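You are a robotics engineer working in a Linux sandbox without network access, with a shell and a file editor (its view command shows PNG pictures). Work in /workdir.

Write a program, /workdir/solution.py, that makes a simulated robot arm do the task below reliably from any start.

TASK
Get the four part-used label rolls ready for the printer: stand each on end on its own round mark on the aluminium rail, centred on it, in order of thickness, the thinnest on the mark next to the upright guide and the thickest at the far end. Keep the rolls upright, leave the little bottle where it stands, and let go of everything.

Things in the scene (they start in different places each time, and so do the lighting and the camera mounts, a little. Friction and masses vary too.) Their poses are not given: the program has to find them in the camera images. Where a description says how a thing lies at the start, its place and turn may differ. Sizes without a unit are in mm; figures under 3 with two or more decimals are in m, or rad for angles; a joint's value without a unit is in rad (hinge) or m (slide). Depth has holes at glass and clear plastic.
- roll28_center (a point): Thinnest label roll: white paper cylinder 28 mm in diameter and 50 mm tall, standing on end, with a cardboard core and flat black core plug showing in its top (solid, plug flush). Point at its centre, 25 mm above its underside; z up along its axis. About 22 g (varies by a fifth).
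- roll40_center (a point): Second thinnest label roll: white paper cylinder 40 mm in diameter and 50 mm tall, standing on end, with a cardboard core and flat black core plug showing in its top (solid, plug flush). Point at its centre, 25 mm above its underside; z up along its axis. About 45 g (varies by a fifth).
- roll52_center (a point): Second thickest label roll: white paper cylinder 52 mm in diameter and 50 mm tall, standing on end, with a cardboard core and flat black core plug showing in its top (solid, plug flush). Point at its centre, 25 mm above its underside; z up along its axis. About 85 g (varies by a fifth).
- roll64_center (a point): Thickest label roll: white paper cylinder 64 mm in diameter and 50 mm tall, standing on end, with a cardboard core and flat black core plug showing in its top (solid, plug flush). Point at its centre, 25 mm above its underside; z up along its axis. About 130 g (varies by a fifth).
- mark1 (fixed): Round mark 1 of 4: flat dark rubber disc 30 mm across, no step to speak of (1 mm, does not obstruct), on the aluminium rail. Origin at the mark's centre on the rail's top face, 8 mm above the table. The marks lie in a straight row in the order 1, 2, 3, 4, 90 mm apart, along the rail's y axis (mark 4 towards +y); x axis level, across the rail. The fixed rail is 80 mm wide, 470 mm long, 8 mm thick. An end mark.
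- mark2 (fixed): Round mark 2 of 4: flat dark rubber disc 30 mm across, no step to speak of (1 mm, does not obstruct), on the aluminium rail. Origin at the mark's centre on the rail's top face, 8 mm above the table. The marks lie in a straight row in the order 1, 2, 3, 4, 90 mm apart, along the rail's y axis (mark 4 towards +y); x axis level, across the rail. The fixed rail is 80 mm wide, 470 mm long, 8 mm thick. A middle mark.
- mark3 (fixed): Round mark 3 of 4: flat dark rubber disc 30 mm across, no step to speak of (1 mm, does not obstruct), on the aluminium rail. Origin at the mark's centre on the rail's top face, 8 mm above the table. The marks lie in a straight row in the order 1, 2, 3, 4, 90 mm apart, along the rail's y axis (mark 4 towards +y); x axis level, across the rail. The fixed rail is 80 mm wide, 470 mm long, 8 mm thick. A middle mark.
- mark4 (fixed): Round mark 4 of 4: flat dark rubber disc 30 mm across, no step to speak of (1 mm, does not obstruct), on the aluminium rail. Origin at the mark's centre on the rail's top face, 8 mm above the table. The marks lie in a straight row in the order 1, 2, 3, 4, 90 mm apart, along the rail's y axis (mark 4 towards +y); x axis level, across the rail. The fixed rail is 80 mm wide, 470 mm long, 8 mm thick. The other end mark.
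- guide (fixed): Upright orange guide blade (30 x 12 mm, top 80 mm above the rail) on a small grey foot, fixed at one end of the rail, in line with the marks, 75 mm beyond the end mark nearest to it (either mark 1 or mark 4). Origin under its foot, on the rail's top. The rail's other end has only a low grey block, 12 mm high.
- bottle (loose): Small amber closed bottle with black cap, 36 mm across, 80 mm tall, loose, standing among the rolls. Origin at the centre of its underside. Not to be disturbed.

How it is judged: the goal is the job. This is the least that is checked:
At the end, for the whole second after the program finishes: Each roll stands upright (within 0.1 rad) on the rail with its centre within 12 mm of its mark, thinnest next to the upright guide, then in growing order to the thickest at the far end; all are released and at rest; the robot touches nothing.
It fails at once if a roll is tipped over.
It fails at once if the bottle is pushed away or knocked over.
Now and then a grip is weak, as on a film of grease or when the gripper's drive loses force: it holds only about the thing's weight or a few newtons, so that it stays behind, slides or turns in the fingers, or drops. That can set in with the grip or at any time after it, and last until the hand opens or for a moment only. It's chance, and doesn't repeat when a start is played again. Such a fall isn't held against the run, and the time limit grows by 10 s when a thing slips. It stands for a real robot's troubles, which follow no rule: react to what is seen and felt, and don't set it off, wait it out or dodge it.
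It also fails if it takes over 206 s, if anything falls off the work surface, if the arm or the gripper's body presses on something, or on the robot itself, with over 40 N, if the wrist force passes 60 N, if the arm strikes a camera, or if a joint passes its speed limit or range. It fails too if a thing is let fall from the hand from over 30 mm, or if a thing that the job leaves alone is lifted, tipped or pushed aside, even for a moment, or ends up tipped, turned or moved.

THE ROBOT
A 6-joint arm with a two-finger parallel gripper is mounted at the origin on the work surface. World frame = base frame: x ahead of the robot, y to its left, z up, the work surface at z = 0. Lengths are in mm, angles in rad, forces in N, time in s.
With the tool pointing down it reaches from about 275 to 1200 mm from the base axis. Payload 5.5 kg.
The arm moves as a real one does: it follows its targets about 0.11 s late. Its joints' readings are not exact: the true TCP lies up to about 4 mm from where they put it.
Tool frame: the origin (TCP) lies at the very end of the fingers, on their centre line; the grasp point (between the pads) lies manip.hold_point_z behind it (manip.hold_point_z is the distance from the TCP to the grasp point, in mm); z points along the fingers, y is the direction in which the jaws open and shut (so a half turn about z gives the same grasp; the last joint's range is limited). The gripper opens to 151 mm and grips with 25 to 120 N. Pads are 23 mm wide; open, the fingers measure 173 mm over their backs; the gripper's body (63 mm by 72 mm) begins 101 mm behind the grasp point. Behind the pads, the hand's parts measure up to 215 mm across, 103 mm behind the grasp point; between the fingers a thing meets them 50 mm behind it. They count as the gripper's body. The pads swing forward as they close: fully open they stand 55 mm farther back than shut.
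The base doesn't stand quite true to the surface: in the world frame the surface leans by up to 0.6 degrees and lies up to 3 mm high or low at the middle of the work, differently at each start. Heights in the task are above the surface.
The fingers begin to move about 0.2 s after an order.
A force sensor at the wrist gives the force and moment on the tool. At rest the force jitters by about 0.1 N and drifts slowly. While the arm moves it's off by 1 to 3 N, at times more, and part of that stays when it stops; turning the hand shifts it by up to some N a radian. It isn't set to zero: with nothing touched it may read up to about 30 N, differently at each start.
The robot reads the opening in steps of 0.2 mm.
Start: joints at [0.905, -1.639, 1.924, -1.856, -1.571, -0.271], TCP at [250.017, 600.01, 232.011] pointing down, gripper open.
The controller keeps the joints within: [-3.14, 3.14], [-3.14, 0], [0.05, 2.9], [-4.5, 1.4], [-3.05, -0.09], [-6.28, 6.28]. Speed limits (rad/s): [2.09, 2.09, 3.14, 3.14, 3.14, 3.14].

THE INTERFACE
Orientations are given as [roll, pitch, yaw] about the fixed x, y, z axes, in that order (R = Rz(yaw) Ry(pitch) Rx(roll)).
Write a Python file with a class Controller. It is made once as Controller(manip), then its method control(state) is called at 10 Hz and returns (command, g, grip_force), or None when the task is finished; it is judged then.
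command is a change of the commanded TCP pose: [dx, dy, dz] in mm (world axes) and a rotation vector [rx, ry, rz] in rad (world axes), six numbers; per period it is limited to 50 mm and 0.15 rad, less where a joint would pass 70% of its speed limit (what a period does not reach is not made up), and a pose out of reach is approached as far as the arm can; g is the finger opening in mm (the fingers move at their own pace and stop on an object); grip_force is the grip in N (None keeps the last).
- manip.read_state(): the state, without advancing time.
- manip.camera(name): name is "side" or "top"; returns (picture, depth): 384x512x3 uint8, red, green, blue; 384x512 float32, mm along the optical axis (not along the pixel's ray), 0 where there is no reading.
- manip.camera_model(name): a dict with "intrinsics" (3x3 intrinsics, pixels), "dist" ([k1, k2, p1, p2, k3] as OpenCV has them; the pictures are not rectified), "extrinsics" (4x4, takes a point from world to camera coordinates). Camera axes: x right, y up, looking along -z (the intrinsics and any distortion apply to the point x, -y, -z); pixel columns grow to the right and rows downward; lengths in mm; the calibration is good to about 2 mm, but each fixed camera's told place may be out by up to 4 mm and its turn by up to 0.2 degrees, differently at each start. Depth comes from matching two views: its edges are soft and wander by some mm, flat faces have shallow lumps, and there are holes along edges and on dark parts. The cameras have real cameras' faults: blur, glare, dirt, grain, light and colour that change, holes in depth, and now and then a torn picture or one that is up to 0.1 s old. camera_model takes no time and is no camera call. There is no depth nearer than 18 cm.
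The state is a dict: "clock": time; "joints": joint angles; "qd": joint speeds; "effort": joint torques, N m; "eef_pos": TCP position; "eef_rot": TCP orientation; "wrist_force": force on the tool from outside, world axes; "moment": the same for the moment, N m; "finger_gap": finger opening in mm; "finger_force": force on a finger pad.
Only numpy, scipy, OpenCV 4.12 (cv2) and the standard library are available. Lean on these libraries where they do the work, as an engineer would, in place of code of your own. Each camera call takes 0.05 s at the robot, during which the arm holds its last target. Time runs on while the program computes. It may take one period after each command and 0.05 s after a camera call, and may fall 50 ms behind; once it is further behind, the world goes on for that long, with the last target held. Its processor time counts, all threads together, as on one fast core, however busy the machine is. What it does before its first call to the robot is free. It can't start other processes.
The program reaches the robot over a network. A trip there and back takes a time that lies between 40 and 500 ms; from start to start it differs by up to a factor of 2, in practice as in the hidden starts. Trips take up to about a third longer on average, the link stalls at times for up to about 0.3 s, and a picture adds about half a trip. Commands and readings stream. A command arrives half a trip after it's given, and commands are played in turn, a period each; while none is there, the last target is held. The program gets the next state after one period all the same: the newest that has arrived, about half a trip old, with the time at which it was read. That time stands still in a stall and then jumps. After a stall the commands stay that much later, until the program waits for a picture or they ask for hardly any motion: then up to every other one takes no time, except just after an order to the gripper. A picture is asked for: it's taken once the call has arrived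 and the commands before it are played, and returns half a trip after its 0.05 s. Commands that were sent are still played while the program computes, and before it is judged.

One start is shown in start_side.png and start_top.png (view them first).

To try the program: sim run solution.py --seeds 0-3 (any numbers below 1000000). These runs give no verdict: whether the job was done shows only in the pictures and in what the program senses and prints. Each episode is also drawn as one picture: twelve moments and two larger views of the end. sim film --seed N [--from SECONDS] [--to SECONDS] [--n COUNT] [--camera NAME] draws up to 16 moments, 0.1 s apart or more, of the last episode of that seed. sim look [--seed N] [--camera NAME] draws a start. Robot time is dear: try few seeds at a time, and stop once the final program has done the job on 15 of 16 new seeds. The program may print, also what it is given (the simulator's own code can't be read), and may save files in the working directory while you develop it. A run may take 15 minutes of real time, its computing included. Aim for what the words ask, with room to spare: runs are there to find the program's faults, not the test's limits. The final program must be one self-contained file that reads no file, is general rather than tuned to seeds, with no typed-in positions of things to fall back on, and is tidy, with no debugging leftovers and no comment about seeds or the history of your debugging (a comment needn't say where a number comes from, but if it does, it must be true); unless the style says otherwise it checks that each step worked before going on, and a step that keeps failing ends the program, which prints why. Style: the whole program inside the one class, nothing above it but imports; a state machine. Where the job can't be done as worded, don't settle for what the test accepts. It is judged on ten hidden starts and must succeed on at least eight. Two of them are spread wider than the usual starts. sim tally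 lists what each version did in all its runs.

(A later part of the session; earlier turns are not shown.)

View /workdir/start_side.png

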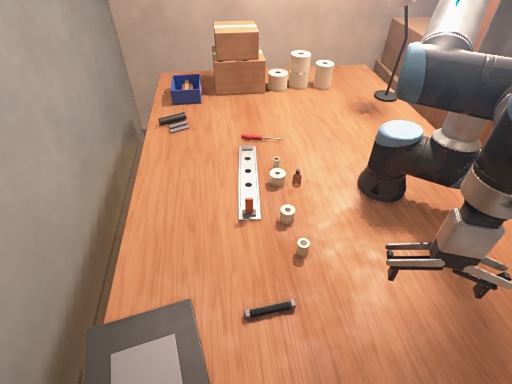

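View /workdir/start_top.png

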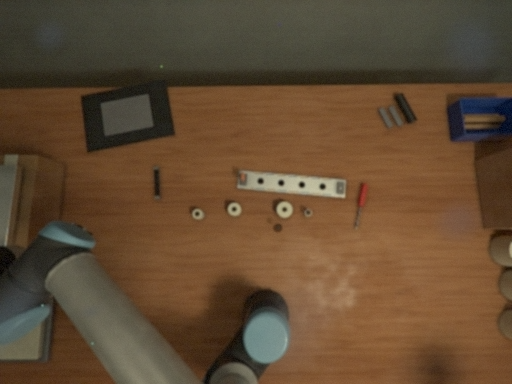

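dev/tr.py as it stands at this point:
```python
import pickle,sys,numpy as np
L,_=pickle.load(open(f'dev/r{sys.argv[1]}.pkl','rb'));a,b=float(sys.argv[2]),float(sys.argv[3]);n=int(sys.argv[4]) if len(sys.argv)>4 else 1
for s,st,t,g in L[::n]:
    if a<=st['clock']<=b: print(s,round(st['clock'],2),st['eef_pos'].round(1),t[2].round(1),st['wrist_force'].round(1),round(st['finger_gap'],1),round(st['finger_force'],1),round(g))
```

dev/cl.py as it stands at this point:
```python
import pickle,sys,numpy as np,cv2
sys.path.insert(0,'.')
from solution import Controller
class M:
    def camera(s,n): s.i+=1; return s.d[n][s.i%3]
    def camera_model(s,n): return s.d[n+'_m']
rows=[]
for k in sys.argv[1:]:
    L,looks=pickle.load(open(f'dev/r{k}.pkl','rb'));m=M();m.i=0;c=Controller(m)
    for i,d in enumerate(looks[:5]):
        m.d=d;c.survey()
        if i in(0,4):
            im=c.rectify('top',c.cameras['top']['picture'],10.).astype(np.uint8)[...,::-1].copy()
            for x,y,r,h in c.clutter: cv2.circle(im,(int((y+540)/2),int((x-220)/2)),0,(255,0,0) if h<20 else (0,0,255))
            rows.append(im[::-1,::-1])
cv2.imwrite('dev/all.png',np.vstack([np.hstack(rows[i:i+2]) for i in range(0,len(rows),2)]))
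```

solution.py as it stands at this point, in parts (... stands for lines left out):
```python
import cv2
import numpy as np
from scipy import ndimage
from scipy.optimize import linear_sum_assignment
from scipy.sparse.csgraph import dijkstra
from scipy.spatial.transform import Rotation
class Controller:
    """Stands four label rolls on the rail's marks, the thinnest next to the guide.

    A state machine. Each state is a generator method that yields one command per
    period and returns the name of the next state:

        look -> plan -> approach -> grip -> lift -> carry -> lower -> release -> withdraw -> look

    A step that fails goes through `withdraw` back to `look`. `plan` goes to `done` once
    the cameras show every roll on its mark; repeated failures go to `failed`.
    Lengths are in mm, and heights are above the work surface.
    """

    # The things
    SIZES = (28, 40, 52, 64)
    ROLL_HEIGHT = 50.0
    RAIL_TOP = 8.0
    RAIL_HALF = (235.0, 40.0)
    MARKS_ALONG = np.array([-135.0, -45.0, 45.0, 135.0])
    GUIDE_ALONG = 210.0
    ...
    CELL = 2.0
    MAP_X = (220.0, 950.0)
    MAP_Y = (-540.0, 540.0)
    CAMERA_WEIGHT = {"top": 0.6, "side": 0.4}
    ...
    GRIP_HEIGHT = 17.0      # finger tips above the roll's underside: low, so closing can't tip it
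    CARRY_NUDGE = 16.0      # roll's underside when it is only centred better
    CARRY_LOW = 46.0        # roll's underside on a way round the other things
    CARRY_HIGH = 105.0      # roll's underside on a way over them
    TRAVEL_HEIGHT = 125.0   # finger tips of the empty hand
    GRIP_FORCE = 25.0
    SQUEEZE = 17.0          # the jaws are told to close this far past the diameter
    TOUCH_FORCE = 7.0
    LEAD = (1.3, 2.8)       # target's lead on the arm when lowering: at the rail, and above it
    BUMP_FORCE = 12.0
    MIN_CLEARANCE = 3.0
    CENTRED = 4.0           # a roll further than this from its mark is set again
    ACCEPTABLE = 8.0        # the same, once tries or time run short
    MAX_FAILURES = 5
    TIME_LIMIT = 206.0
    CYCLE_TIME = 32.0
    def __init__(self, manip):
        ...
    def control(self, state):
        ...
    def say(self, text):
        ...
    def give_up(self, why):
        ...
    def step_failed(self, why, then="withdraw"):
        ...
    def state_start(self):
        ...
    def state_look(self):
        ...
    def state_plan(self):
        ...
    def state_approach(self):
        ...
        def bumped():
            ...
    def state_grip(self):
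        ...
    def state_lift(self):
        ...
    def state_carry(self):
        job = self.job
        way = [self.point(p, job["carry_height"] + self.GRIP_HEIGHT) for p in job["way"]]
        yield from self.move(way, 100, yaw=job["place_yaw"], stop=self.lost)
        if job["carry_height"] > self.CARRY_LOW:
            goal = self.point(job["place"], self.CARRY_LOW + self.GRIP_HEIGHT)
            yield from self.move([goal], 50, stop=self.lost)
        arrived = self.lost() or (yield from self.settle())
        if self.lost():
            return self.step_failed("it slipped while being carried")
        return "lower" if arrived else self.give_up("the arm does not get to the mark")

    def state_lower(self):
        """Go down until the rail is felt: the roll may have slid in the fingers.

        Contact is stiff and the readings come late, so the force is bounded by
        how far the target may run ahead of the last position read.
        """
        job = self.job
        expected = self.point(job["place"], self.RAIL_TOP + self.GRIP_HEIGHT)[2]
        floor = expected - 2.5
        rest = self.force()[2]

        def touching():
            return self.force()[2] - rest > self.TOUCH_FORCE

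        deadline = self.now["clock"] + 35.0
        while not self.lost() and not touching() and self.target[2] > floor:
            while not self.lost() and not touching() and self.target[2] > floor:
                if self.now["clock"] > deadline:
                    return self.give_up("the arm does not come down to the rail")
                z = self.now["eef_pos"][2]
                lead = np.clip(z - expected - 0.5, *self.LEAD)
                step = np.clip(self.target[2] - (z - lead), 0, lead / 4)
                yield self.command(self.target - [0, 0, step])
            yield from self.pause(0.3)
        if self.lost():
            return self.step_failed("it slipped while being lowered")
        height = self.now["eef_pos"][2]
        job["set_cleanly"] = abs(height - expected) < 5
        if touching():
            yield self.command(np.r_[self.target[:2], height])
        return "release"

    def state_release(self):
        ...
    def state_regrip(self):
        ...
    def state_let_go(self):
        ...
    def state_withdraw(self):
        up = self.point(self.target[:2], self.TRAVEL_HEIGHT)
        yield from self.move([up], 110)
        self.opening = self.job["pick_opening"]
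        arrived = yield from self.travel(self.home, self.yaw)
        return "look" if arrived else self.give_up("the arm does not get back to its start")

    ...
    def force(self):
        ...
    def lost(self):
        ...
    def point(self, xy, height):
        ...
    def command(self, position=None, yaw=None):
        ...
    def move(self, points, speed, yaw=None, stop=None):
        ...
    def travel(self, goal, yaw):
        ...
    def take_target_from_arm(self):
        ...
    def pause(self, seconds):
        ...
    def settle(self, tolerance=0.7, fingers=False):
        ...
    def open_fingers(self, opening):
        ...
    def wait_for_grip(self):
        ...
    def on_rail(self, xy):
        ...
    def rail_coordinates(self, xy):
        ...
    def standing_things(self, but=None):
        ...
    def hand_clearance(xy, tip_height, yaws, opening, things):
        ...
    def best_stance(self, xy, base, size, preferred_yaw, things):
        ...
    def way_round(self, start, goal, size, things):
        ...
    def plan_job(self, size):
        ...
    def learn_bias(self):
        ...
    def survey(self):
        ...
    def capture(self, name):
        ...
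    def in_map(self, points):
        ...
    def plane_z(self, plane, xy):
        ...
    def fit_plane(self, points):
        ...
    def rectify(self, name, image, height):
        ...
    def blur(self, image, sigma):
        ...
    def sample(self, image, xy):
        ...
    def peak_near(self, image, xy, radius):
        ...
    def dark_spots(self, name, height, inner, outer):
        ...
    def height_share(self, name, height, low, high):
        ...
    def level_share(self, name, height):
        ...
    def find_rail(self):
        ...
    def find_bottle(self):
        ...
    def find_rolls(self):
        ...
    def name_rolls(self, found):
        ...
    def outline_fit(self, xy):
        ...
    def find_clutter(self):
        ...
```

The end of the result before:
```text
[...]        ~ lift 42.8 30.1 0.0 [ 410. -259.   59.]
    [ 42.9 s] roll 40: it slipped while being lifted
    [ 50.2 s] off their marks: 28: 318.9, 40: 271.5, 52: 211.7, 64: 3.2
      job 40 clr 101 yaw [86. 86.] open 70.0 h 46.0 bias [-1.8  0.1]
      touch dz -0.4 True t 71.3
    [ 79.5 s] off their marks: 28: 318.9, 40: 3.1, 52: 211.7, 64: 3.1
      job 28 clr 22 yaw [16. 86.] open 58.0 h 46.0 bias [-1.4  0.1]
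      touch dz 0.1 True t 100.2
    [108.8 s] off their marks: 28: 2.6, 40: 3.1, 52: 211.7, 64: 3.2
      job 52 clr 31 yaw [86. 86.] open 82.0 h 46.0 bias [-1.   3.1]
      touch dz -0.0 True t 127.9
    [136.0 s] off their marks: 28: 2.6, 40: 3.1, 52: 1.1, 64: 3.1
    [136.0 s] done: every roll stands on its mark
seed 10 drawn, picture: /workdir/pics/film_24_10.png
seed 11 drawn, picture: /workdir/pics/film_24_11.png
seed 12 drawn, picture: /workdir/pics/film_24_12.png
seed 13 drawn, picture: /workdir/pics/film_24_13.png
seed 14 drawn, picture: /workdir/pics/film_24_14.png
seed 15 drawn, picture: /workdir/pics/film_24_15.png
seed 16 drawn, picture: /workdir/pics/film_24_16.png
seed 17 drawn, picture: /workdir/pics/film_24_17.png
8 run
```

```bash
cd /workdir; python3 dev/tr.py 1042 125.8 128.2; cat > dev/tm.py <<'E'
import pickle,sys,numpy as np,collections
for k in sys.argv[1:]:
    L,_=pickle.load(open(f'dev/r{k}.pkl','rb'));T=collections.Counter();F={};f0=None;last=None
    for a,b in zip(L,L[1:]):
        T[a[0]]+=b[1]['clock']-a[1]['clock']
        if a[0]!=last and a[0]!='release': f0=a[1]['wrist_force']
        last=a[0];F[a[0]]=max(F.get(a[0],0),np.linalg.norm(a[1]['wrist_force']-f0))
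    print(k,{s:(round(t,1),round(F[s])) for s,t in T.items()})
E
python3 dev/tm.py 1042 34026 9393 16594 47072| sed 's/np.float64//g'; sim film --seed 17 --from 41.5 --to 44 --n 8
```

```text
lower 125.83 [646.1   6.1  31.8] 29.0 [1.1 7.3 3.9] 50.7 26.1 35
lower 125.93 [646.2   6.1  31.4] 28.6 [1.3 7.1 3.6] 50.7 26.1 35
lower 126.03 [646.1   6.1  31. ] 28.2 [1.4 7.1 3.6] 50.7 26.1 35
lower 126.12 [646.1   6.1  30.5] 27.7 [1.3 7.2 3.7] 50.7 26.1 35
lower 126.24 [646.1   6.1  30.1] 27.3 [1.3 7.2 3.9] 50.7 26.1 35
lower 126.33 [646.1   6.1  29.7] 26.9 [1.3 7.4 3.7] 50.7 26.1 35
lower 126.43 [646.2   6.1  29.2] 26.4 [1.5 7.2 3.6] 50.7 26.1 35
lower 126.53 [646.1   6.1  28.8] 26.0 [1.1 7.4 3.5] 50.7 26.1 35
lower 126.63 [646.1   6.1  28.3] 25.5 [1.3 6.8 3.8] 50.7 26.1 35
lower 126.74 [646.1   6.1  27.9] 25.1 [1.4 7.5 3.4] 50.7 26.1 35
lower 126.83 [646.1   6.1  27.5] 24.7 [1.8 7.  3.5] 50.7 26.1 35
lower 126.92 [646.1   6.1  27.1] 24.3 [1.4 7.2 5.7] 50.7 26.2 35
lower 127.03 [646.3   6.1  26.9] 24.3 [-2.5  8.5 15.3] 50.7 27.0 35
lower 127.13 [646.4   6.   26.7] 24.3 [-6.1  9.1 22.8] 50.7 27.6 35
lower 127.23 [646.6   6.   26.6] 24.3 [-9.2  9.7 31. ] 50.7 28.3 35
lower 127.33 [646.8   5.9  26.5] 26.5 [-12.3  10.3  39.5] 50.7 29.0 35
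release 127.42 [647.    5.9  26.4] 26.5 [-15.4  10.9  45.8] 50.7 29.7 59
release 127.54 [647.1   5.9  26.3] 26.5 [-17.3  11.6  43. ] 50.7 29.2 67
release 127.63 [647.4   5.8  26.1] 26.5 [-11.6  10.2  40.6] 50.7 29.5 75
release 127.73 [647.4   5.8  26.1] 26.5 [-11.6  10.1  40.7] 50.7 29.5 82
release 127.84 [647.4   5.8  26.2] 26.5 [-8.6  9.7 34.3] 50.7 29.2 82
release 127.93 [647.    5.9  26.5] 26.5 [1.9 7.3 5. ] 50.7 26.8 82
release 128.03 [646.4   6.   26.6] 26.5 [1.9 7.1 4.2] 50.7 26.8 82
release 128.12 [646.3   6.1  26.6] 26.5 [1.3 7.1 4.5] 57.1 0.0 82
1042 {'start': (0.0, 0), 'look': (22.5, 0), 'plan': (0.5, 0), 'approach': (22.6, 4), 'grip': (7.1, 12), 'lift': (7.2, 10), 'carry': (19.0, 2), 'lower': (37.8, 39), 'release': (4.1, 46), 'withdraw': (16.4, 7)}
34026 {'start': (0.0, 0), 'look': (19.6, 0), 'plan': (0.5, 0), 'approach': (22.6, 7), 'grip': (6.9, 12), 'lift': (7.0, 11), 'carry': (11.9, 2), 'lower': (38.8, 27), 'release': (4.0, 34), 'withdraw': (15.6, 4)}
9393 {'start': (0.0, 0), 'look': (24.7, 0), 'plan': (0.5, 0), 'approach': (24.0, 3), 'grip': (7.3, 9), 'lift': (7.4, 11), 'carry': (17.1, 2), 'lower': (42.7, 23), 'release': (4.4, 29), 'withdraw': (17.0, 4)}
16594 {'start': (0.0, 0), 'look': (15.6, 0), 'plan': (0.5, 0), 'approach': (21.8, 7), 'grip': (6.8, 15), 'lift': (6.4, 8), 'carry': (12.8, 2), 'lower': (33.8, 22), 'release': (3.8, 23), 'withdraw': (16.4, 4)}
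47072 {'start': (0.0, 0), 'look': (22.8, 0), 'plan': (0.5, 0), 'approach': (22.6, 3), 'grip': (7.2, 11), 'lift': (7.3, 10), 'carry': (14.0, 2), 'lower': (42.9, 21), 'release': (4.3, 27), 'withdraw': (17.2, 3)}
picture: /workdir/pics/part_0_17.png
```

View /workdir/pics/part_0_17.png

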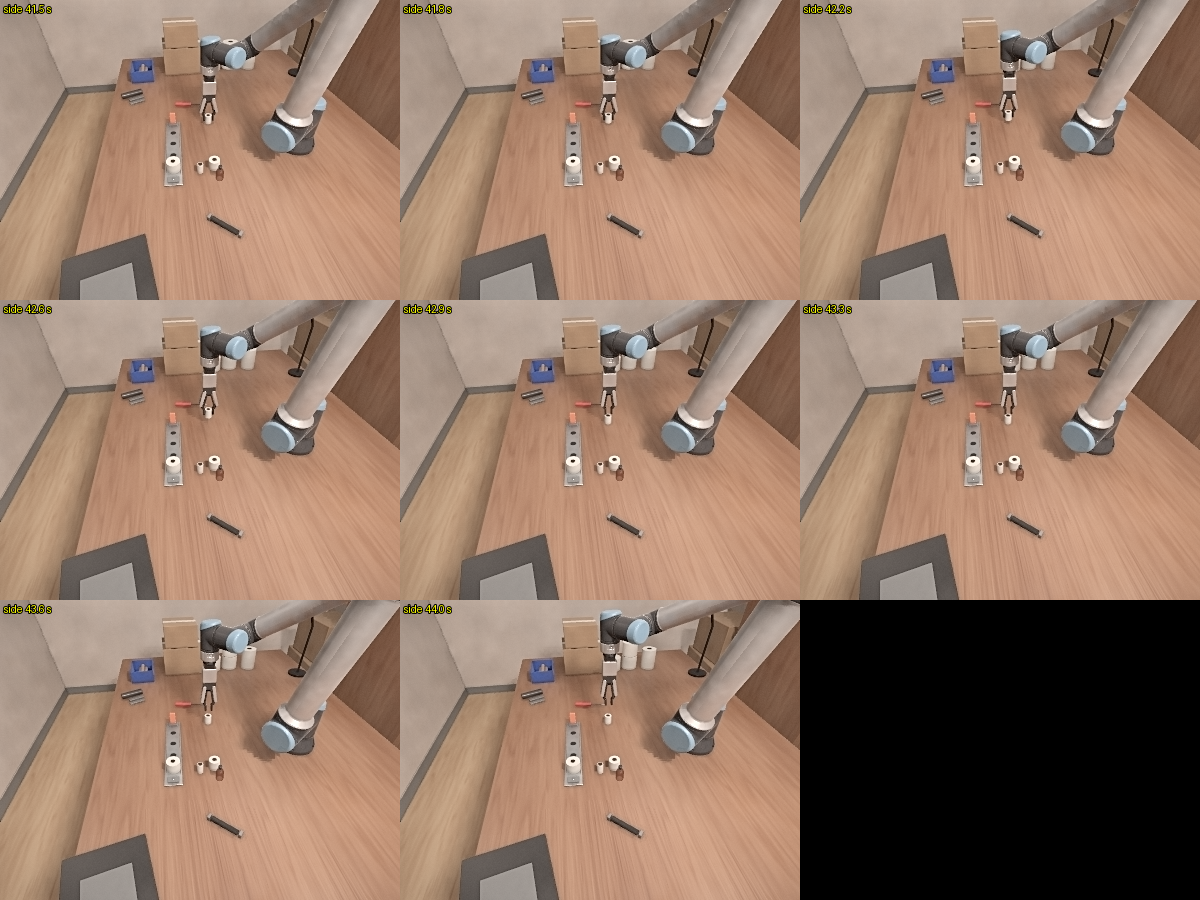

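```bash
cd /workdir; python3 - <<'E'
s=open('solution.py').read()
def rep(a,b):
    global s
    assert s.count(a)==1,a
    s=s.replace(a,b)
rep("LEAD = (1.3, 2.8)","LEAD = (1.3, 2.2)")
rep("z - expected - 0.5, *self.LEAD","z - expected - 1.0, *self.LEAD")
rep('''        if job["carry_height"] > self.CARRY_LOW:
            goal = self.point(job["place"], self.CARRY_LOW + self.GRIP_HEIGHT)
            yield from self.move([goal], 50, stop=self.lost)
''','''        # Down to here, a roll can't reach the rail however far it has slid in the fingers.
        hover = self.point(job["place"], self.RAIL_TOP + self.ROLL_HEIGHT)
        if self.target[2] > hover[2]:
            yield from self.move([hover], 50, stop=self.lost)
''')
rep('''        deadline = self.now["clock"] + 35.0
        while not self.lost() and not touching() and self.target[2] > floor:
            while not self.lost() and not touching() and self.target[2] > floor:
                if self.now["clock"] > deadline:
                    return self.give_up("the arm does not come down to the rail")
                z = self.now["eef_pos"][2]
                lead = np.clip(z - expected - 1.0, *self.LEAD)
                step = np.clip(self.target[2] - (z - lead), 0, lead / 4)
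                yield self.command(self.target - [0, 0, step])
            yield from self.pause(0.3)
''','''        def down():
            return touching() or self.target[2] <= floor

        deadline = self.now["clock"] + 35.0
        while not self.lost() and not down():
            if self.now["clock"] > deadline:
                return self.give_up("the arm does not come down to the rail")
            z = self.now["eef_pos"][2]
            lead = np.clip(z - expected - 1.0, *self.LEAD)
            step = np.clip(self.target[2] - (z - lead), 0, lead / 4)
            yield self.command(self.target - [0, 0, step])
            if down():
                yield from self.pause(0.3)  # a touch counts only if it lasts
''')
rep('''    A step that fails goes through `withdraw` back to `look`. `plan` goes to `done` once
    the cameras show every roll on its mark; repeated failures go to `failed`.
''','''    A grip that feels weak is made anew (`regrip`), a wrong one is undone (`let_go`), and
    after a slip the hand withdraws and looks again. `plan` goes to `done` once the
    cameras show every roll on its mark; a step that keeps failing goes to `failed`.
''')
rep('''        self.opening = self.job["pick_opening"]
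        arrived = yield from self.travel(self.home''','''        self.opening = self.job["pick_opening"]
        arrived = yield from self.travel(self.home''')
open('solution.py','w').write(s)
E
sed -n 1,345p solution.py; sim run solution.py --seeds 100-107
```

```text
import cv2
import numpy as np
from scipy import ndimage
from scipy.optimize import linear_sum_assignment
from scipy.sparse.csgraph import dijkstra
from scipy.spatial.transform import Rotation


class Controller:
    """Stands four label rolls on the rail's marks, the thinnest next to the guide.

    A state machine. Each state is a generator method that yields one command per
    period and returns the name of the next state:

        look -> plan -> approach -> grip -> lift -> carry -> lower -> release -> withdraw -> look

    A grip that feels weak is made anew (`regrip`), a wrong one is undone (`let_go`), and
    after a slip the hand withdraws and looks again. `plan` goes to `done` once the
    cameras show every roll on its mark; a step that keeps failing goes to `failed`.
    Lengths are in mm, and heights are above the work surface.
    """

    # The things
    SIZES = (28, 40, 52, 64)
    ROLL_HEIGHT = 50.0
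    RAIL_TOP = 8.0
    RAIL_HALF = (235.0, 40.0)
    MARKS_ALONG = np.array([-135.0, -45.0, 45.0, 135.0])
    GUIDE_ALONG = 210.0

    # The map that the pictures are rectified on: the area in front of the robot
    CELL = 2.0
    MAP_X = (220.0, 950.0)
    MAP_Y = (-540.0, 540.0)
    CAMERA_WEIGHT = {"top": 0.6, "side": 0.4}

    # Handling
    GRIP_HEIGHT = 17.0      # finger tips above the roll's underside: low, so closing can't tip it
    CARRY_NUDGE = 16.0      # roll's underside when it is only centred better
    CARRY_LOW = 46.0        # roll's underside on a way round the other things
    CARRY_HIGH = 105.0      # roll's underside on a way over them
    TRAVEL_HEIGHT = 125.0   # finger tips of the empty hand
    GRIP_FORCE = 25.0
    SQUEEZE = 17.0          # the jaws are told to close this far past the diameter
    TOUCH_FORCE = 7.0
    LEAD = (1.3, 2.2)       # target's lead on the arm when lowering: at the rail, and above it
    BUMP_FORCE = 12.0
    MIN_CLEARANCE = 3.0
    CENTRED = 4.0           # a roll further than this from its mark is set again
    ACCEPTABLE = 8.0        # the same, once tries or time run short
    MAX_FAILURES = 5
    TIME_LIMIT = 206.0
    CYCLE_TIME = 32.0

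    def __init__(self, manip):
        self.manip = manip
        self.states = {name: getattr(self, "state_" + name) for name in (
            "start", "look", "plan", "approach", "grip", "lift", "carry", "lower",
            "release", "regrip", "let_go", "withdraw")}
        self.state = "start"
        self.running = None
        self.now = None

        self.grid = np.stack(np.meshgrid(np.arange(*self.MAP_X, self.CELL),
                                         np.arange(*self.MAP_Y, self.CELL), indexing="ij"), -1)
        self.cameras = {}
        self.surface = None
        self.rail_centre = self.rail_axis = self.marks = self.bottle = None
        self.rolls = {}                 # diameter -> position
        self.clutter = np.zeros((0, 4))

        self.target = self.target_rotation = self.home = None
        self.yaw = 0.0
        self.opening = 0.0
        self.job = None
        self.bias = np.zeros(2)         # where the hand gets to, less where the cameras put it
        self.bias_rows = []
        self.placings = dict.fromkeys(self.SIZES, 0)
        self.failures = dict.fromkeys(self.SIZES, 0)
        self.bad_looks = 0

    def control(self, state):
        self.now = state
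        while self.state in self.states:
            if self.running is None:
                self.running = self.states[self.state]()
            try:
                return next(self.running)
            except StopIteration as end:
                self.state, self.running = end.value, None
        return None

    def say(self, text):
        print(f"[{self.now['clock']:5.1f} s] {text}")

    def give_up(self, why):
        self.say("FAILED: " + why)
        return "failed"

    def step_failed(self, why, then="withdraw"):
        self.say(f"roll {self.job['size']}: {why}")
        self.failures[self.job["size"]] += 1
        return then

    # ------------------------------------------------------------------ states

    def state_start(self):
        self.take_target_from_arm()
        self.home = self.target.copy()
        self.opening = float(self.now["finger_gap"])
        yield self.command()
        return "look"

    def state_look(self):
        """With the arm out of the way, find everything."""
        problem = self.survey()
        yield self.command()
        if problem is None:
            self.bad_looks = 0
            self.learn_bias()
            return "plan"
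        self.bad_looks += 1
        if self.bad_looks >= self.MAX_FAILURES:
            return self.give_up(problem)
        self.say(problem + "; looking again")
        return "look"

    def state_plan(self):
        """Pick the misplaced roll that has the most room, or finish."""
        yield self.command()
        errors = {d: np.linalg.norm(self.rolls[d] - self.marks[d]) for d in self.SIZES}
        self.say("off their marks: " + ", ".join(f"{d}: {e:.1f}" for d, e in errors.items()))
        time_left = self.TIME_LIMIT - self.now["clock"]
        todo = [d for d in self.SIZES if errors[d] > self.ACCEPTABLE]
        if not todo and time_left > 1.5 * self.CYCLE_TIME:
            todo = [d for d in self.SIZES if errors[d] > self.CENTRED and self.placings[d] < 3]
        if not todo:
            self.say("done: every roll stands on its mark")
            return "done"
        for d in todo:
            if max(self.failures[d], self.placings[d] - 1) >= self.MAX_FAILURES:
                return self.give_up(f"roll {d} could not be set on its mark in repeated tries")
        jobs = [job for job in map(self.plan_job, todo) if job["clearance"] >= self.MIN_CLEARANCE]
        if not jobs:
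            return self.give_up(f"no room for the fingers at rolls {todo} or at their marks")
        self.job = max(jobs, key=lambda job: job["merit"])
        return "approach"

    def state_approach(self):
        job = self.job
        self.opening = job["pick_opening"]
        over = self.point(job["pick"], self.TRAVEL_HEIGHT)
        ready = yield from self.travel(over, job["pick_yaw"])
        if not ready:
            return self.step_failed("the hand did not get ready above it")
        rest = self.force()

        def bumped():
            return np.linalg.norm(self.force() - rest) > self.BUMP_FORCE

        for height, speed in ((self.ROLL_HEIGHT + 12, 120), (self.GRIP_HEIGHT, 35)):
            goal = self.point(job["pick"], job["base"] + height)
            clear = yield from self.move([goal], speed, stop=bumped)
            if not clear:
                return self.step_failed("the fingers met something on the way down")
        arrived = yield from self.settle()
        if not arrived or bumped():
            return self.step_failed("the fingers did not get down beside it")
        return "grip"

    def state_grip(self):
        """Close gently, then check the roll's size by the finger gap."""
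        size = self.job["size"]
        while self.opening > size - self.SQUEEZE:
            self.opening = max(self.opening - 4.0, size - self.SQUEEZE)
            yield self.command()
        yield from self.wait_for_grip()
        gap = self.now["finger_gap"]
        felt = min(self.SIZES, key=lambda d: abs(d - gap))
        if abs(felt - gap) > 3.5:
            return self.step_failed(f"no proper grip, the gap is {gap:.1f}", "let_go")
        if felt != size:
            self.rolls[size], self.rolls[felt] = self.rolls[felt], self.rolls[size]
            return self.step_failed(f"it turns out to be roll {felt}", "let_go")
        if self.now["finger_force"] < 0.6 * self.GRIP_FORCE:
            return self.step_failed("the grip is weak", "regrip")
        self.job["gap"] = gap
        return "lift"

    def state_lift(self):
        job = self.job
        goal = self.point(job["pick"], job["carry_height"] + self.GRIP_HEIGHT)
        yield from self.move([goal], 50, stop=self.lost)
        lifted = self.lost() or (yield from self.settle())
        if self.lost():
            return self.step_failed("it slipped while being lifted")
        return "carry" if lifted else self.give_up("the arm does not lift the roll")

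    def state_carry(self):
        job = self.job
        way = [self.point(p, job["carry_height"] + self.GRIP_HEIGHT) for p in job["way"]]
        yield from self.move(way, 100, yaw=job["place_yaw"], stop=self.lost)
        # Down to here, a roll can't reach the rail however far it has slid in the fingers.
        hover = self.point(job["place"], self.RAIL_TOP + self.ROLL_HEIGHT)
        if self.target[2] > hover[2]:
            yield from self.move([hover], 50, stop=self.lost)
        arrived = self.lost() or (yield from self.settle())
        if self.lost():
            return self.step_failed("it slipped while being carried")
        return "lower" if arrived else self.give_up("the arm does not get to the mark")

    def state_lower(self):
        """Go down until the rail is felt: the roll may have slid in the fingers.

        Contact is stiff and the readings come late, so the force is bounded by
        how far the target may run ahead of the last position read.
        """
        job = self.job
        expected = self.point(job["place"], self.RAIL_TOP + self.GRIP_HEIGHT)[2]
        floor = expected - 2.5
        rest = self.force()[2]

        def touching():
            return self.force()[2] - rest > self.TOUCH_FORCE

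        def down():
            return touching() or self.target[2] <= floor

        deadline = self.now["clock"] + 35.0
        while not self.lost() and not down():
            if self.now["clock"] > deadline:
                return self.give_up("the arm does not come down to the rail")
            z = self.now["eef_pos"][2]
            lead = np.clip(z - expected - 1.0, *self.LEAD)
            step = np.clip(self.target[2] - (z - lead), 0, lead / 4)
            yield self.command(self.target - [0, 0, step])
            if down():
                yield from self.pause(0.3)  # a touch counts only if it lasts
        if self.lost():
            return self.step_failed("it slipped while being lowered")
        height = self.now["eef_pos"][2]
        job["set_cleanly"] = abs(height - expected) < 5
        if touching():
            yield self.command(np.r_[self.target[:2], height])
        return "release"

    def state_release(self):
        job = self.job
        opened = yield from self.open_fingers(job["place_opening"])
        if not opened:
            return self.give_up("the fingers do not open")
        self.placings[job["size"]] += 1
        self.rolls[job["size"]] = self.marks[job["size"]].copy()
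        return "withdraw"

    def state_regrip(self):
        """The roll still stands where it did: open and close on it again."""
        opened = yield from self.open_fingers(self.job["pick_opening"])
        if not opened:
            return self.give_up("the fingers do not open")
        return "grip" if self.failures[self.job["size"]] < self.MAX_FAILURES else "withdraw"

    def state_let_go(self):
        """Open again after a grip that was not the one planned."""
        opened = yield from self.open_fingers(self.job["pick_opening"])
        return "withdraw" if opened else self.give_up("the fingers do not open")

    def state_withdraw(self):
        up = self.point(self.target[:2], self.TRAVEL_HEIGHT)
        yield from self.move([up], 110)
        self.opening = self.job["pick_opening"]
        arrived = yield from self.travel(self.home, self.yaw)
        return "look" if arrived else self.give_up("the arm does not get back to its start")

    # ------------------------------------------------------------------ motion

    def force(self):
        return np.array(self.now["wrist_force"], float)

    def lost(self):
        return self.now["finger_gap"] < self.job["gap"] - 5.0

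    def point(self, xy, height):
        return np.array([xy[0], xy[1], self.plane_z(self.surface, np.asarray(xy)) + height])

    def command(self, position=None, yaw=None):
        """The command that takes the target to the given pose; without one, it stays."""
        change = np.zeros(6)
        if position is not None:
            change[:3] = position - self.target
            self.target = np.array(position, float)
        if yaw is not None:
            rotation = Rotation.from_euler("xyz", [np.pi, 0.0, yaw])
            change[3:] = (rotation * self.target_rotation.inv()).as_rotvec()
            self.target_rotation, self.yaw = rotation, yaw
        return change, self.opening, self.GRIP_FORCE

    def move(self, points, speed, yaw=None, stop=None):
        """Follow a polyline with soft start and end. Returns False if `stop` broke it off."""
        points = np.vstack([self.target, points])
        along = np.r_[0.0, np.cumsum(np.linalg.norm(np.diff(points, axis=0), axis=1))]
        first_yaw, turn = self.yaw, 0.0 if yaw is None else yaw - self.yaw
        periods = int(np.ceil(10 * max(along[-1] / speed, abs(turn) / 0.9, 0.1)))
        ramp = np.hanning(8 if speed > 150 else 5)[1:-1]
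        pace = np.convolve(np.ones(periods), ramp)
        for share in np.cumsum(pace) / pace.sum():
            if stop is not None and stop():
                return False
            position = np.array([np.interp(share * along[-1], along, c) for c in points.T])
            yield self.command(position, first_yaw + share * turn)
        return True

    def travel(self, goal, yaw):
        """Swing the empty hand about the base to a goal. Returns whether it got there."""
        for speed in (450, 200):
            ends = [(np.hypot(*p[:2]), np.arctan2(p[1], p[0]), p[2]) for p in (self.target, goal)]
            radius, angle, z = np.linspace(*ends, 30)[1:].T
            yield from self.move(np.c_[radius * np.cos(angle), radius * np.sin(angle), z], speed, yaw)
            if (yield from self.settle(tolerance=1.0, fingers=True)):
                return True
            self.take_target_from_arm()
        return False

    def take_target_from_arm(self):
        self.target = np.array(self.now["eef_pos"], float)
        self.target_rotation = Rotation.from_euler("xyz", self.now["eef_rot"])
        self.yaw += (self.now["eef_rot"][2] - self.yaw + np.pi) % (2 * np.pi) - np.pi

    def pause(self, seconds):
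        end = self.now["clock"] + seconds
        while self.now["clock"] < end:
            yield self.command()

    def settle(self, tolerance=0.7, fingers=False):
        """Wait until the arm (and the fingers) have caught up. Returns whether they did."""
        deadline = self.now["clock"] + 3.0
        while self.now["clock"] < deadline:
            yield self.command()
            there = np.linalg.norm(self.now["eef_pos"] - self.target) < tolerance
            still = np.abs(self.now["qd"]).max() < 0.02
            if there and still and (not fingers or abs(self.now["finger_gap"] - self.opening) < 1.5):
                return True
        return False

    def open_fingers(self, opening):
seed 100: ran (140.96 s, 1.56 s of it while the program computed)
  peaks (forces smoothed over 0.04 s; joint_speed as a share of its limit): {'wrist_N': 20.93, 'joint_speed': 0.42}
  printed:
    [  4.8 s] off their marks: 28: 276.1, 40: 168.7, 52: 141.7, 64: 489.9
    [ 37.9 s] off their marks: 28: 276.1, 40: 1.6, 52: 141.7, 64: 489.8
    [ 70.6 s] off their marks: 28: 276.1, 40: 1.7, 52: 1.1, 64: 489.8
    [103.7 s] off their marks: 28: 2.5, 40: 1.6, 52: 1.1, 64: 489.8
    [139.2 s] off their marks: 28: 2.5, 40: 1.7, 52: 1.1, 64: 3.3
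    [139.2 s] done: every roll stands on its mark
seed 101: ran (138.2 s, 1.6 s of it while the program computed)
  peaks (forces smoothed over 0.04 s; joint_speed as a share of its limit): {'wrist_N': 21.53, 'joint_speed': 0.49}
  printed:
    [  4.6 s] off their marks: 28: 320.6, 40: 415.5, 52: 193.4, 64: 220.9
    [ 36.9 s] off their marks: 28: 320.6, 40: 415.4, 52: 1.8, 64: 220.8
    [ 69.7 s] off their marks: 28: 320.4, 40: 415.5, 52: 1.7, 64: 1.8
    [102.8 s] off their marks: 28: 3.0, 40: 415.5, 52: 1.7, 64: 1.8
    [136.5 s] off their marks: 28: 3.5, 40: 0.7, 52: 1.7, 64: 1.8
    [136.5 s] done: every roll stands on its mark
seed 102: ran (148.62 s, 1.81 s of it while the program computed)
  peaks (forces smoothed over 0.04 s; joint_speed as a share of its limit): {'wrist_N': 33.98, 'joint_speed': 0.4}
  printed:
    [  4.1 s] off their marks: 28: 220.3, 40: 130.2, 52: 147.3, 64: 417.8
    [ 31.0 s] off their marks: 28: 220.3, 40: 3.2, 52: 147.4, 64: 417.8
    [ 60.0 s] off their marks: 28: 220.3, 40: 3.2, 52: 1.7, 64: 417.8
    [ 92.1 s] off their marks: 28: 4.1, 40: 3.3, 52: 1.7, 64: 417.8
    [125.9 s] off their marks: 28: 4.0, 40: 3.2, 52: 1.7, 64: 2.4
    [147.0 s] off their marks: 28: 1.4, 40: 3.2, 52: 1.8, 64: 2.5
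    [147.0 s] done: every roll stands on its mark
seed 103: ran (124.12 s, 1.57 s of it while the program computed)
  peaks (forces smoothed over 0.04 s; joint_speed as a share of its limit): {'wrist_N': 35.55, 'joint_speed': 0.47}
  printed:
    [  3.5 s] off their marks: 28: 130.2, 40: 371.5, 52: 198.8, 64: 298.7
    [ 30.4 s] off their marks: 28: 3.4, 40: 371.4, 52: 198.8, 64: 298.7
    [ 37.7 s] roll 52: the grip is weak
    [ 61.6 s] off their marks: 28: 3.3, 40: 371.4, 52: 2.0, 64: 298.7
    [ 91.5 s] off their marks: 28: 3.4, 40: 371.4, 52: 2.0, 64: 1.8
    [122.5 s] off their marks: 28: 3.4, 40: 3.3, 52: 2.0, 64: 1.7
    [122.5 s] done: every roll stands on its mark
seed 104: ran (120.71 s, 1.52 s of it while the program computed)
  peaks (forces smoothed over 0.04 s; joint_speed as a share of its limit): {'wrist_N': 28.5, 'joint_speed': 0.49}
  printed:
    [  3.5 s] off their marks: 28: 134.8, 40: 264.9, 52: 147.9, 64: 219.1
    [ 31.7 s] off their marks: 28: 3.0, 40: 264.9, 52: 147.8, 64: 219.1
    [ 59.3 s] off their marks: 28: 2.9, 40: 264.9, 52: 2.1, 64: 219.1
    [ 66.5 s] roll 64: the grip is weak
    [ 91.6 s] off their marks: 28: 3.0, 40: 265.1, 52: 2.2, 64: 2.3
    [119.1 s] off their marks: 28: 3.0, 40: 1.4, 52: 2.1, 64: 2.2
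    [119.1 s] done: every roll stands on its mark
seed 105: ran (146.08 s, 1.58 s of it while the program computed)
  peaks (forces smoothed over 0.04 s; joint_speed as a share of its limit): {'wrist_N': 34.74, 'joint_speed': 0.46}
  printed:
    [  5.1 s] off their marks: 28: 159.1, 40: 379.5, 52: 223.7, 64: 298.8
    [ 38.3 s] off their marks: 28: 2.7, 40: 379.5, 52: 223.7, 64: 298.8
    [ 73.1 s] off their marks: 28: 2.7, 40: 379.6, 52: 1.2, 64: 298.8
    [106.7 s] off their marks: 28: 2.7, 40: 379.6, 52: 1.2, 64: 2.8
    [144.3 s] off their marks: 28: 2.6, 40: 3.4, 52: 1.2, 64: 2.8
    [144.3 s] done: every roll stands on its mark
seed 106: ran (159.09 s, 1.58 s of it while the program computed)
  peaks (forces smoothed over 0.04 s; joint_speed as a share of its limit): {'wrist_N': 21.13, 'joint_speed': 0.44}
  printed:
    [  5.6 s] off their marks: 28: 329.2, 40: 267.7, 52: 289.0, 64: 261.6
    [ 42.7 s] off their marks: 28: 329.2, 40: 267.7, 52: 289.1, 64: 2.2
    [ 79.6 s] off their marks: 28: 329.2, 40: 2.0, 52: 289.1, 64: 2.2
    [117.9 s] off their marks: 28: 329.2, 40: 1.9, 52: 1.7, 64: 2.2
    [124.8 s] roll 28: the grip is weak
    [157.3 s] off their marks: 28: 0.9, 40: 2.0, 52: 1.8, 64: 2.2
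    [157.3 s] done: every roll stands on its mark
seed 107: ran (147.85 s, 1.52 s of it while the program computed)
  peaks (forces smoothed over 0.04 s; joint_speed as a share of its limit): {'wrist_N': 22.47, 'joint_speed': 0.45}
  printed:
    [  5.1 s] off their marks: 28: 164.2, 40: 434.6, 52: 190.8, 64: 406.5
    [ 39.6 s] off their marks: 28: 3.7, 40: 434.6, 52: 190.8, 64: 406.5
    [ 73.3 s] off their marks: 28: 3.6, 40: 434.7, 52: 1.7, 64: 406.5
    [108.9 s] off their marks: 28: 3.7, 40: 434.7, 52: 1.7, 64: 2.1
    [146.1 s] off their marks: 28: 3.7, 40: 3.4, 52: 1.7, 64: 2.1
    [146.1 s] done: every roll stands on its mark
seed 100 drawn, picture: /workdir/pics/film_32_100.png
seed 101 drawn, picture: /workdir/pics/film_32_101.png
seed 102 drawn, picture: /workdir/pics/film_32_102.png
seed 103 drawn, picture: /workdir/pics/film_32_103.png
seed 104 drawn, picture: /workdir/pics/film_32_104.png
seed 105 drawn, picture: /workdir/pics/film_32_105.png
seed 106 drawn, picture: /workdir/pics/film_32_106.png
seed 107 drawn, picture: /workdir/pics/film_32_107.png
8 run
```

```bash
cd /workdir; sim run solution.py --seeds 108-115 | grep -v "drawn" | awk '/off their/{last=$0;next} /done|FAILED/{print last} {print}'; python3 - <<'E'
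import cv2,glob,numpy as np
for name,seeds in (('e1',range(100,108)),('e2',range(108,116))):
    t=[]
    for s in seeds:
        im=cv2.imread(glob.glob(f'pics/film_*_{s}.png')[0])
        a=np.hstack([im[820:970,200:450],im[820:970,780:1000]]); a=cv2.resize(a,None,fx=1.8,fy=1.8,interpolation=cv2.INTER_CUBIC)
        cv2.putText(a,str(s),(5,25),0,.8,(0,255,255),2); t.append(a)
    cv2.imwrite(f'dev/{name}.png',np.vstack([np.hstack(t[i:i+2]) for i in range(0,8,2)]))
E
```

View /workdir/dev/e1.png

View /workdir/dev/e2.png

```text
seed 108: ran (125.72 s, 1.57 s of it while the program computed)
  peaks (forces smoothed over 0.04 s; joint_speed as a share of its limit): {'wrist_N': 22.15, 'joint_speed': 0.48}
  printed:
    [124.1 s] off their marks: 28: 1.8, 40: 1.9, 52: 1.8, 64: 1.9
    [124.1 s] done: every roll stands on its mark
seed 109: ran (132.14 s, 1.56 s of it while the program computed)
  peaks (forces smoothed over 0.04 s; joint_speed as a share of its limit): {'wrist_N': 21.97, 'joint_speed': 0.37}
  printed:
    [130.5 s] off their marks: 28: 3.4, 40: 2.1, 52: 0.3, 64: 1.0
    [130.5 s] done: every roll stands on its mark
seed 110: ran (143.1 s, 1.57 s of it while the program computed)
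  peaks (forces smoothed over 0.04 s; joint_speed as a share of its limit): {'wrist_N': 21.69, 'joint_speed': 0.43}
  printed:
    [ 45.7 s] roll 52: the grip is weak
    [141.4 s] off their marks: 28: 2.7, 40: 2.6, 52: 2.4, 64: 0.8
    [141.4 s] done: every roll stands on its mark
seed 111: ran (146.83 s, 1.57 s of it while the program computed)
  peaks (forces smoothed over 0.04 s; joint_speed as a share of its limit): {'wrist_N': 24.14, 'joint_speed': 0.49}
  printed:
    [145.1 s] off their marks: 28: 1.0, 40: 1.5, 52: 2.0, 64: 2.1
    [145.1 s] done: every roll stands on its mark
seed 112: ran (127.9 s, 1.52 s of it while the program computed)
  peaks (forces smoothed over 0.04 s; joint_speed as a share of its limit): {'wrist_N': 27.81, 'joint_speed': 0.46}
  printed:
    [126.3 s] off their marks: 28: 1.1, 40: 0.5, 52: 2.4, 64: 2.8
    [126.3 s] done: every roll stands on its mark
seed 113: ran (161.62 s, 1.96 s of it while the program computed)
  peaks (forces smoothed over 0.04 s; joint_speed as a share of its limit): {'wrist_N': 35.54, 'joint_speed': 0.44}
  printed:
    [146.7 s] roll 40: the grip is weak
    [160.0 s] off their marks: 28: 1.1, 40: 0.3, 52: 1.4, 64: 3.0
    [160.0 s] done: every roll stands on its mark
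seed 114: ran (127.97 s, 1.54 s of it while the program computed)
  peaks (forces smoothed over 0.04 s; joint_speed as a share of its limit): {'wrist_N': 22.03, 'joint_speed': 0.43}
  printed:
    [126.3 s] off their marks: 28: 1.8, 40: 1.6, 52: 0.9, 64: 2.0
    [126.3 s] done: every roll stands on its mark
seed 115: ran (134.67 s, 1.52 s of it while the program computed)
  peaks (forces smoothed over 0.04 s; joint_speed as a share of its limit): {'wrist_N': 18.91, 'joint_speed': 0.44}
  printed:
    [133.0 s] off their marks: 28: 2.1, 40: 1.5, 52: 2.3, 64: 2.3
    [133.0 s] done: every roll stands on its mark
8 run
```

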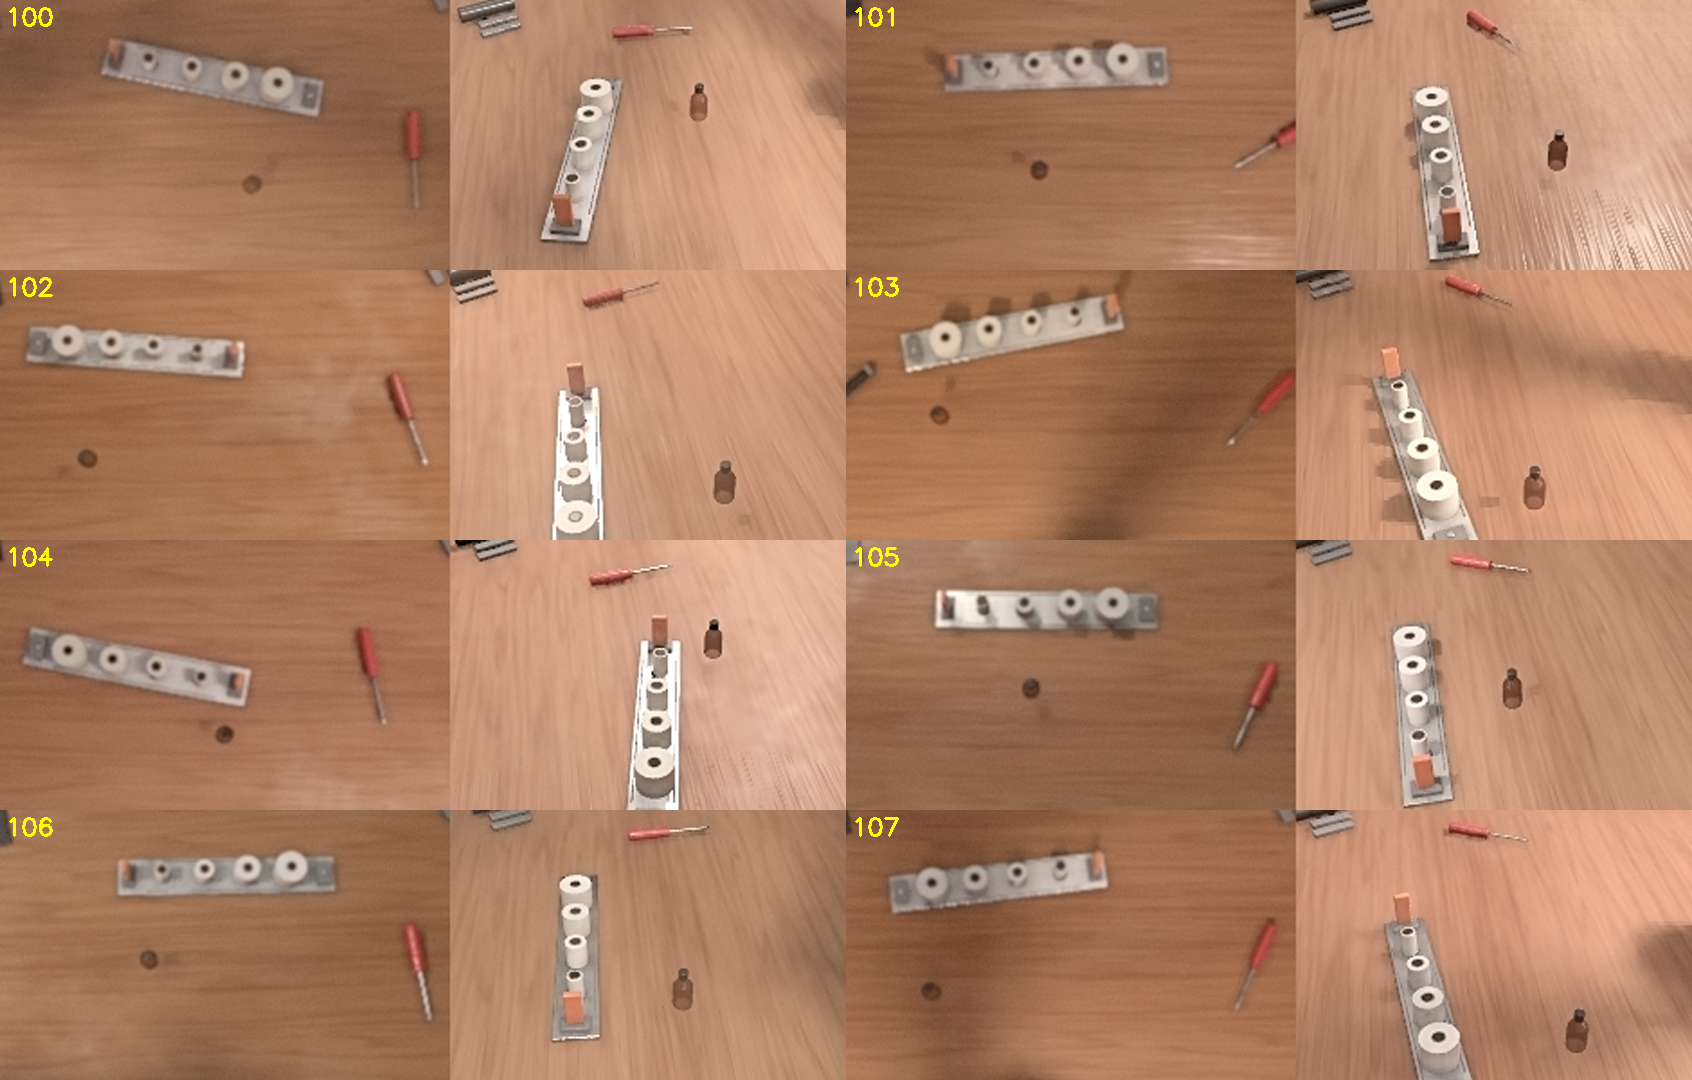

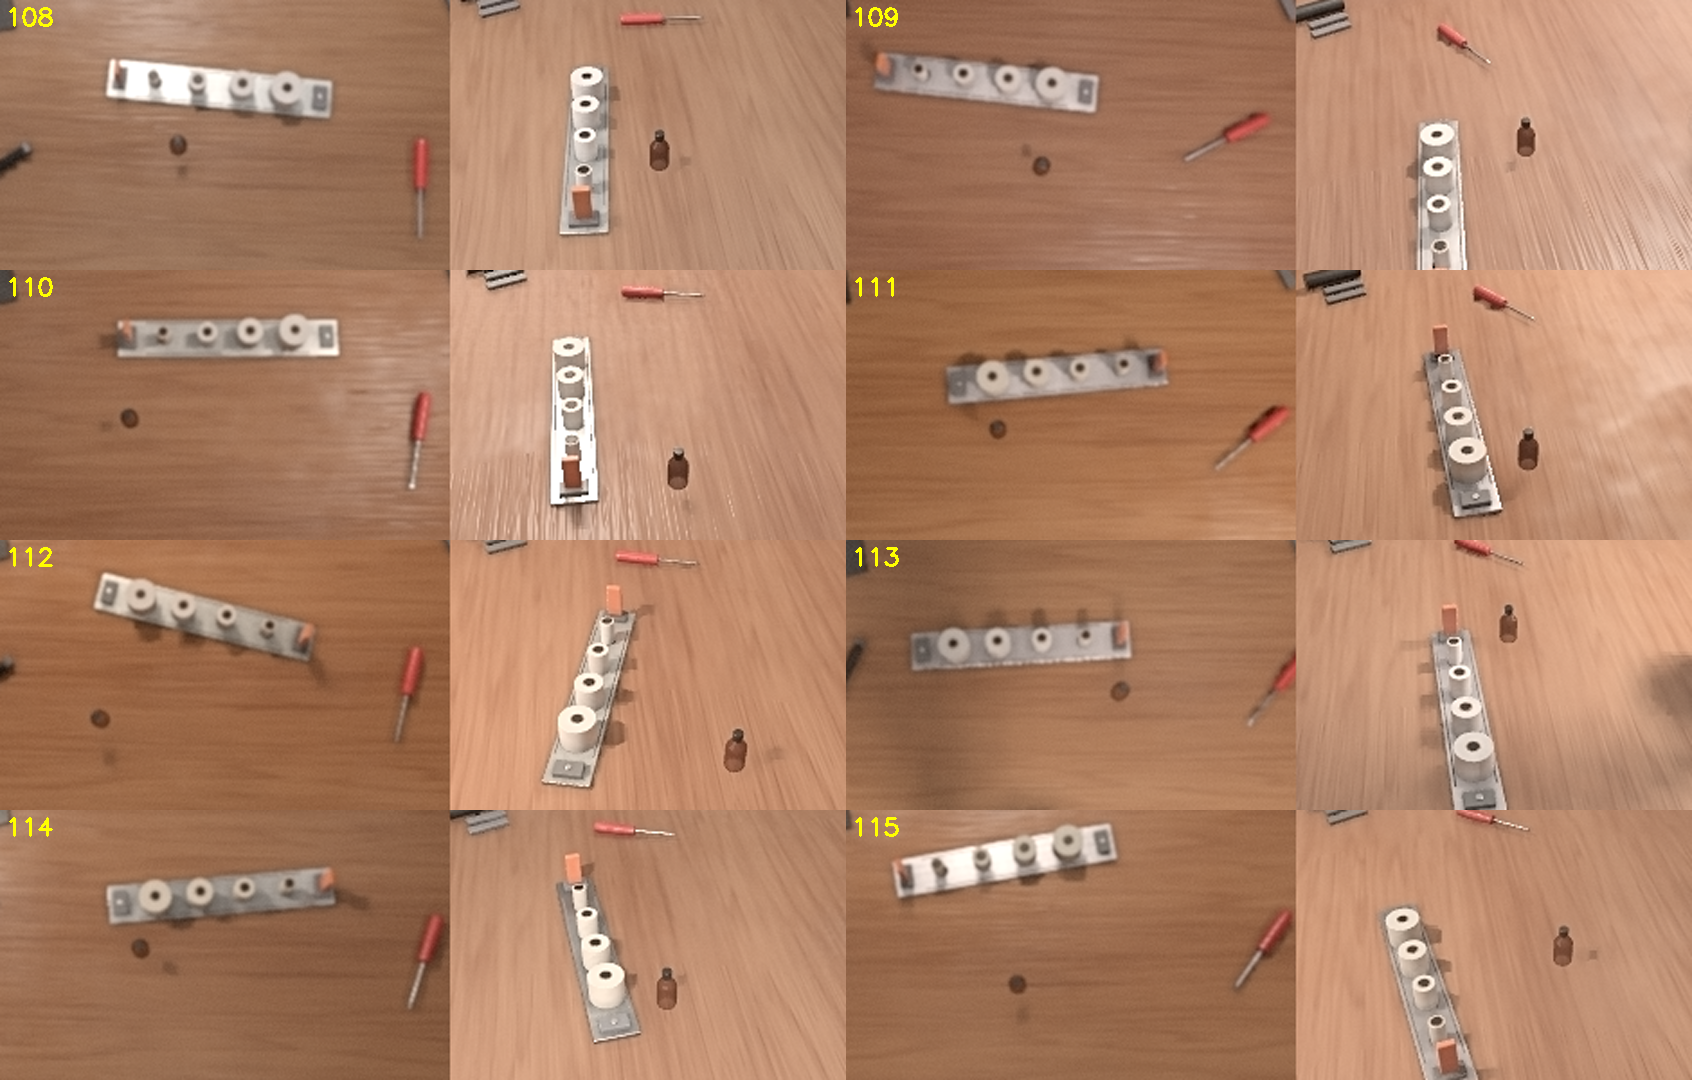

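```bash
cd /workdir; cat > dev/bo.py <<'E'
import pickle,sys,glob,numpy as np
sys.path.insert(0,'.')
from solution import Controller
class M:
    i=0
    def camera(s,n): s.i+=1; return s.d[n][s.i%3]
    def camera_model(s,n): return s.d[n+'_m']
for f in glob.glob('dev/r*.pkl'):
    L,looks=pickle.load(open(f,'rb'));m=M();c=Controller(m)
    m.d=looks[0];c.survey();p=c.peak_near(c.dark_spots('side',72.,4.,16.),c.bottle,10)[0];b=c.bottle
    m.d=looks[-1];c.survey();c.find_bottle();q=c.peak_near(c.dark_spots('side',72.,4.,16.),b,10)[0]
    print(f,'depth %.1f colour %.1f'%(np.linalg.norm(c.bottle-b),np.linalg.norm(p-q)))
E
python3 dev/bo.py; grep -n -i -E "print|seed|open\(|debug" solution.py; sim tally
```

```text
dev/r16594.pkl depth 0.1 colour 0.3
dev/r33633.pkl depth 2.0 colour 1.4
dev/r9393.pkl depth 0.6 colour 0.0
dev/r34026.pkl depth 1.4 colour 0.8
dev/r34835.pkl depth 0.3 colour 0.1
dev/r42662.pkl depth 3.3 colour 0.2
dev/r29714.pkl depth 0.2 colour 0.5
dev/r10299.pkl depth 0.4 colour 0.1
dev/r39811.pkl depth 1.3 colour 0.1
dev/r37469.pkl depth 1.5 colour 1.4
dev/r47072.pkl depth 0.1 colour 0.1
dev/r1042.pkl depth 1.7 colour 0.7
94:        print(f"[{self.now['clock']:5.1f} s] {text}")
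version 1, dev/probe.py: 6 runs, on seeds 0-5; peak wrist force 0 N, highest fall 0 mm, largest shift of a thing to be left alone 0 mm
version 2, dev/probe2.py: 1 runs, on seeds 0; peak wrist force 1 N, highest fall 0 mm, largest shift of a thing to be left alone 0 mm
version 3, solution.py: 1 runs, on seeds 0; peak wrist force 58 N, highest fall 0 mm, largest shift of a thing to be left alone 0 mm
version 4, dev/dbg.py: 4 runs, on seeds 1-4; peak wrist force 24 N, highest fall 0 mm, largest shift of a thing to be left alone 0 mm
version 5, dev/dbg.py: 4 runs, on seeds 1-4; peak wrist force 24 N, highest fall 0 mm, largest shift of a thing to be left alone 0 mm
version 6, dev/dbg.py: 8 runs, on seeds 10-17; peak wrist force 50 N, highest fall 21 mm, largest shift of a thing to be left alone 0 mm
version 7, solution.py as it stands: 16 runs, on seeds 100-115; peak wrist force 36 N, highest fall 0 mm, largest shift of a thing to be left alone 0 mm
```

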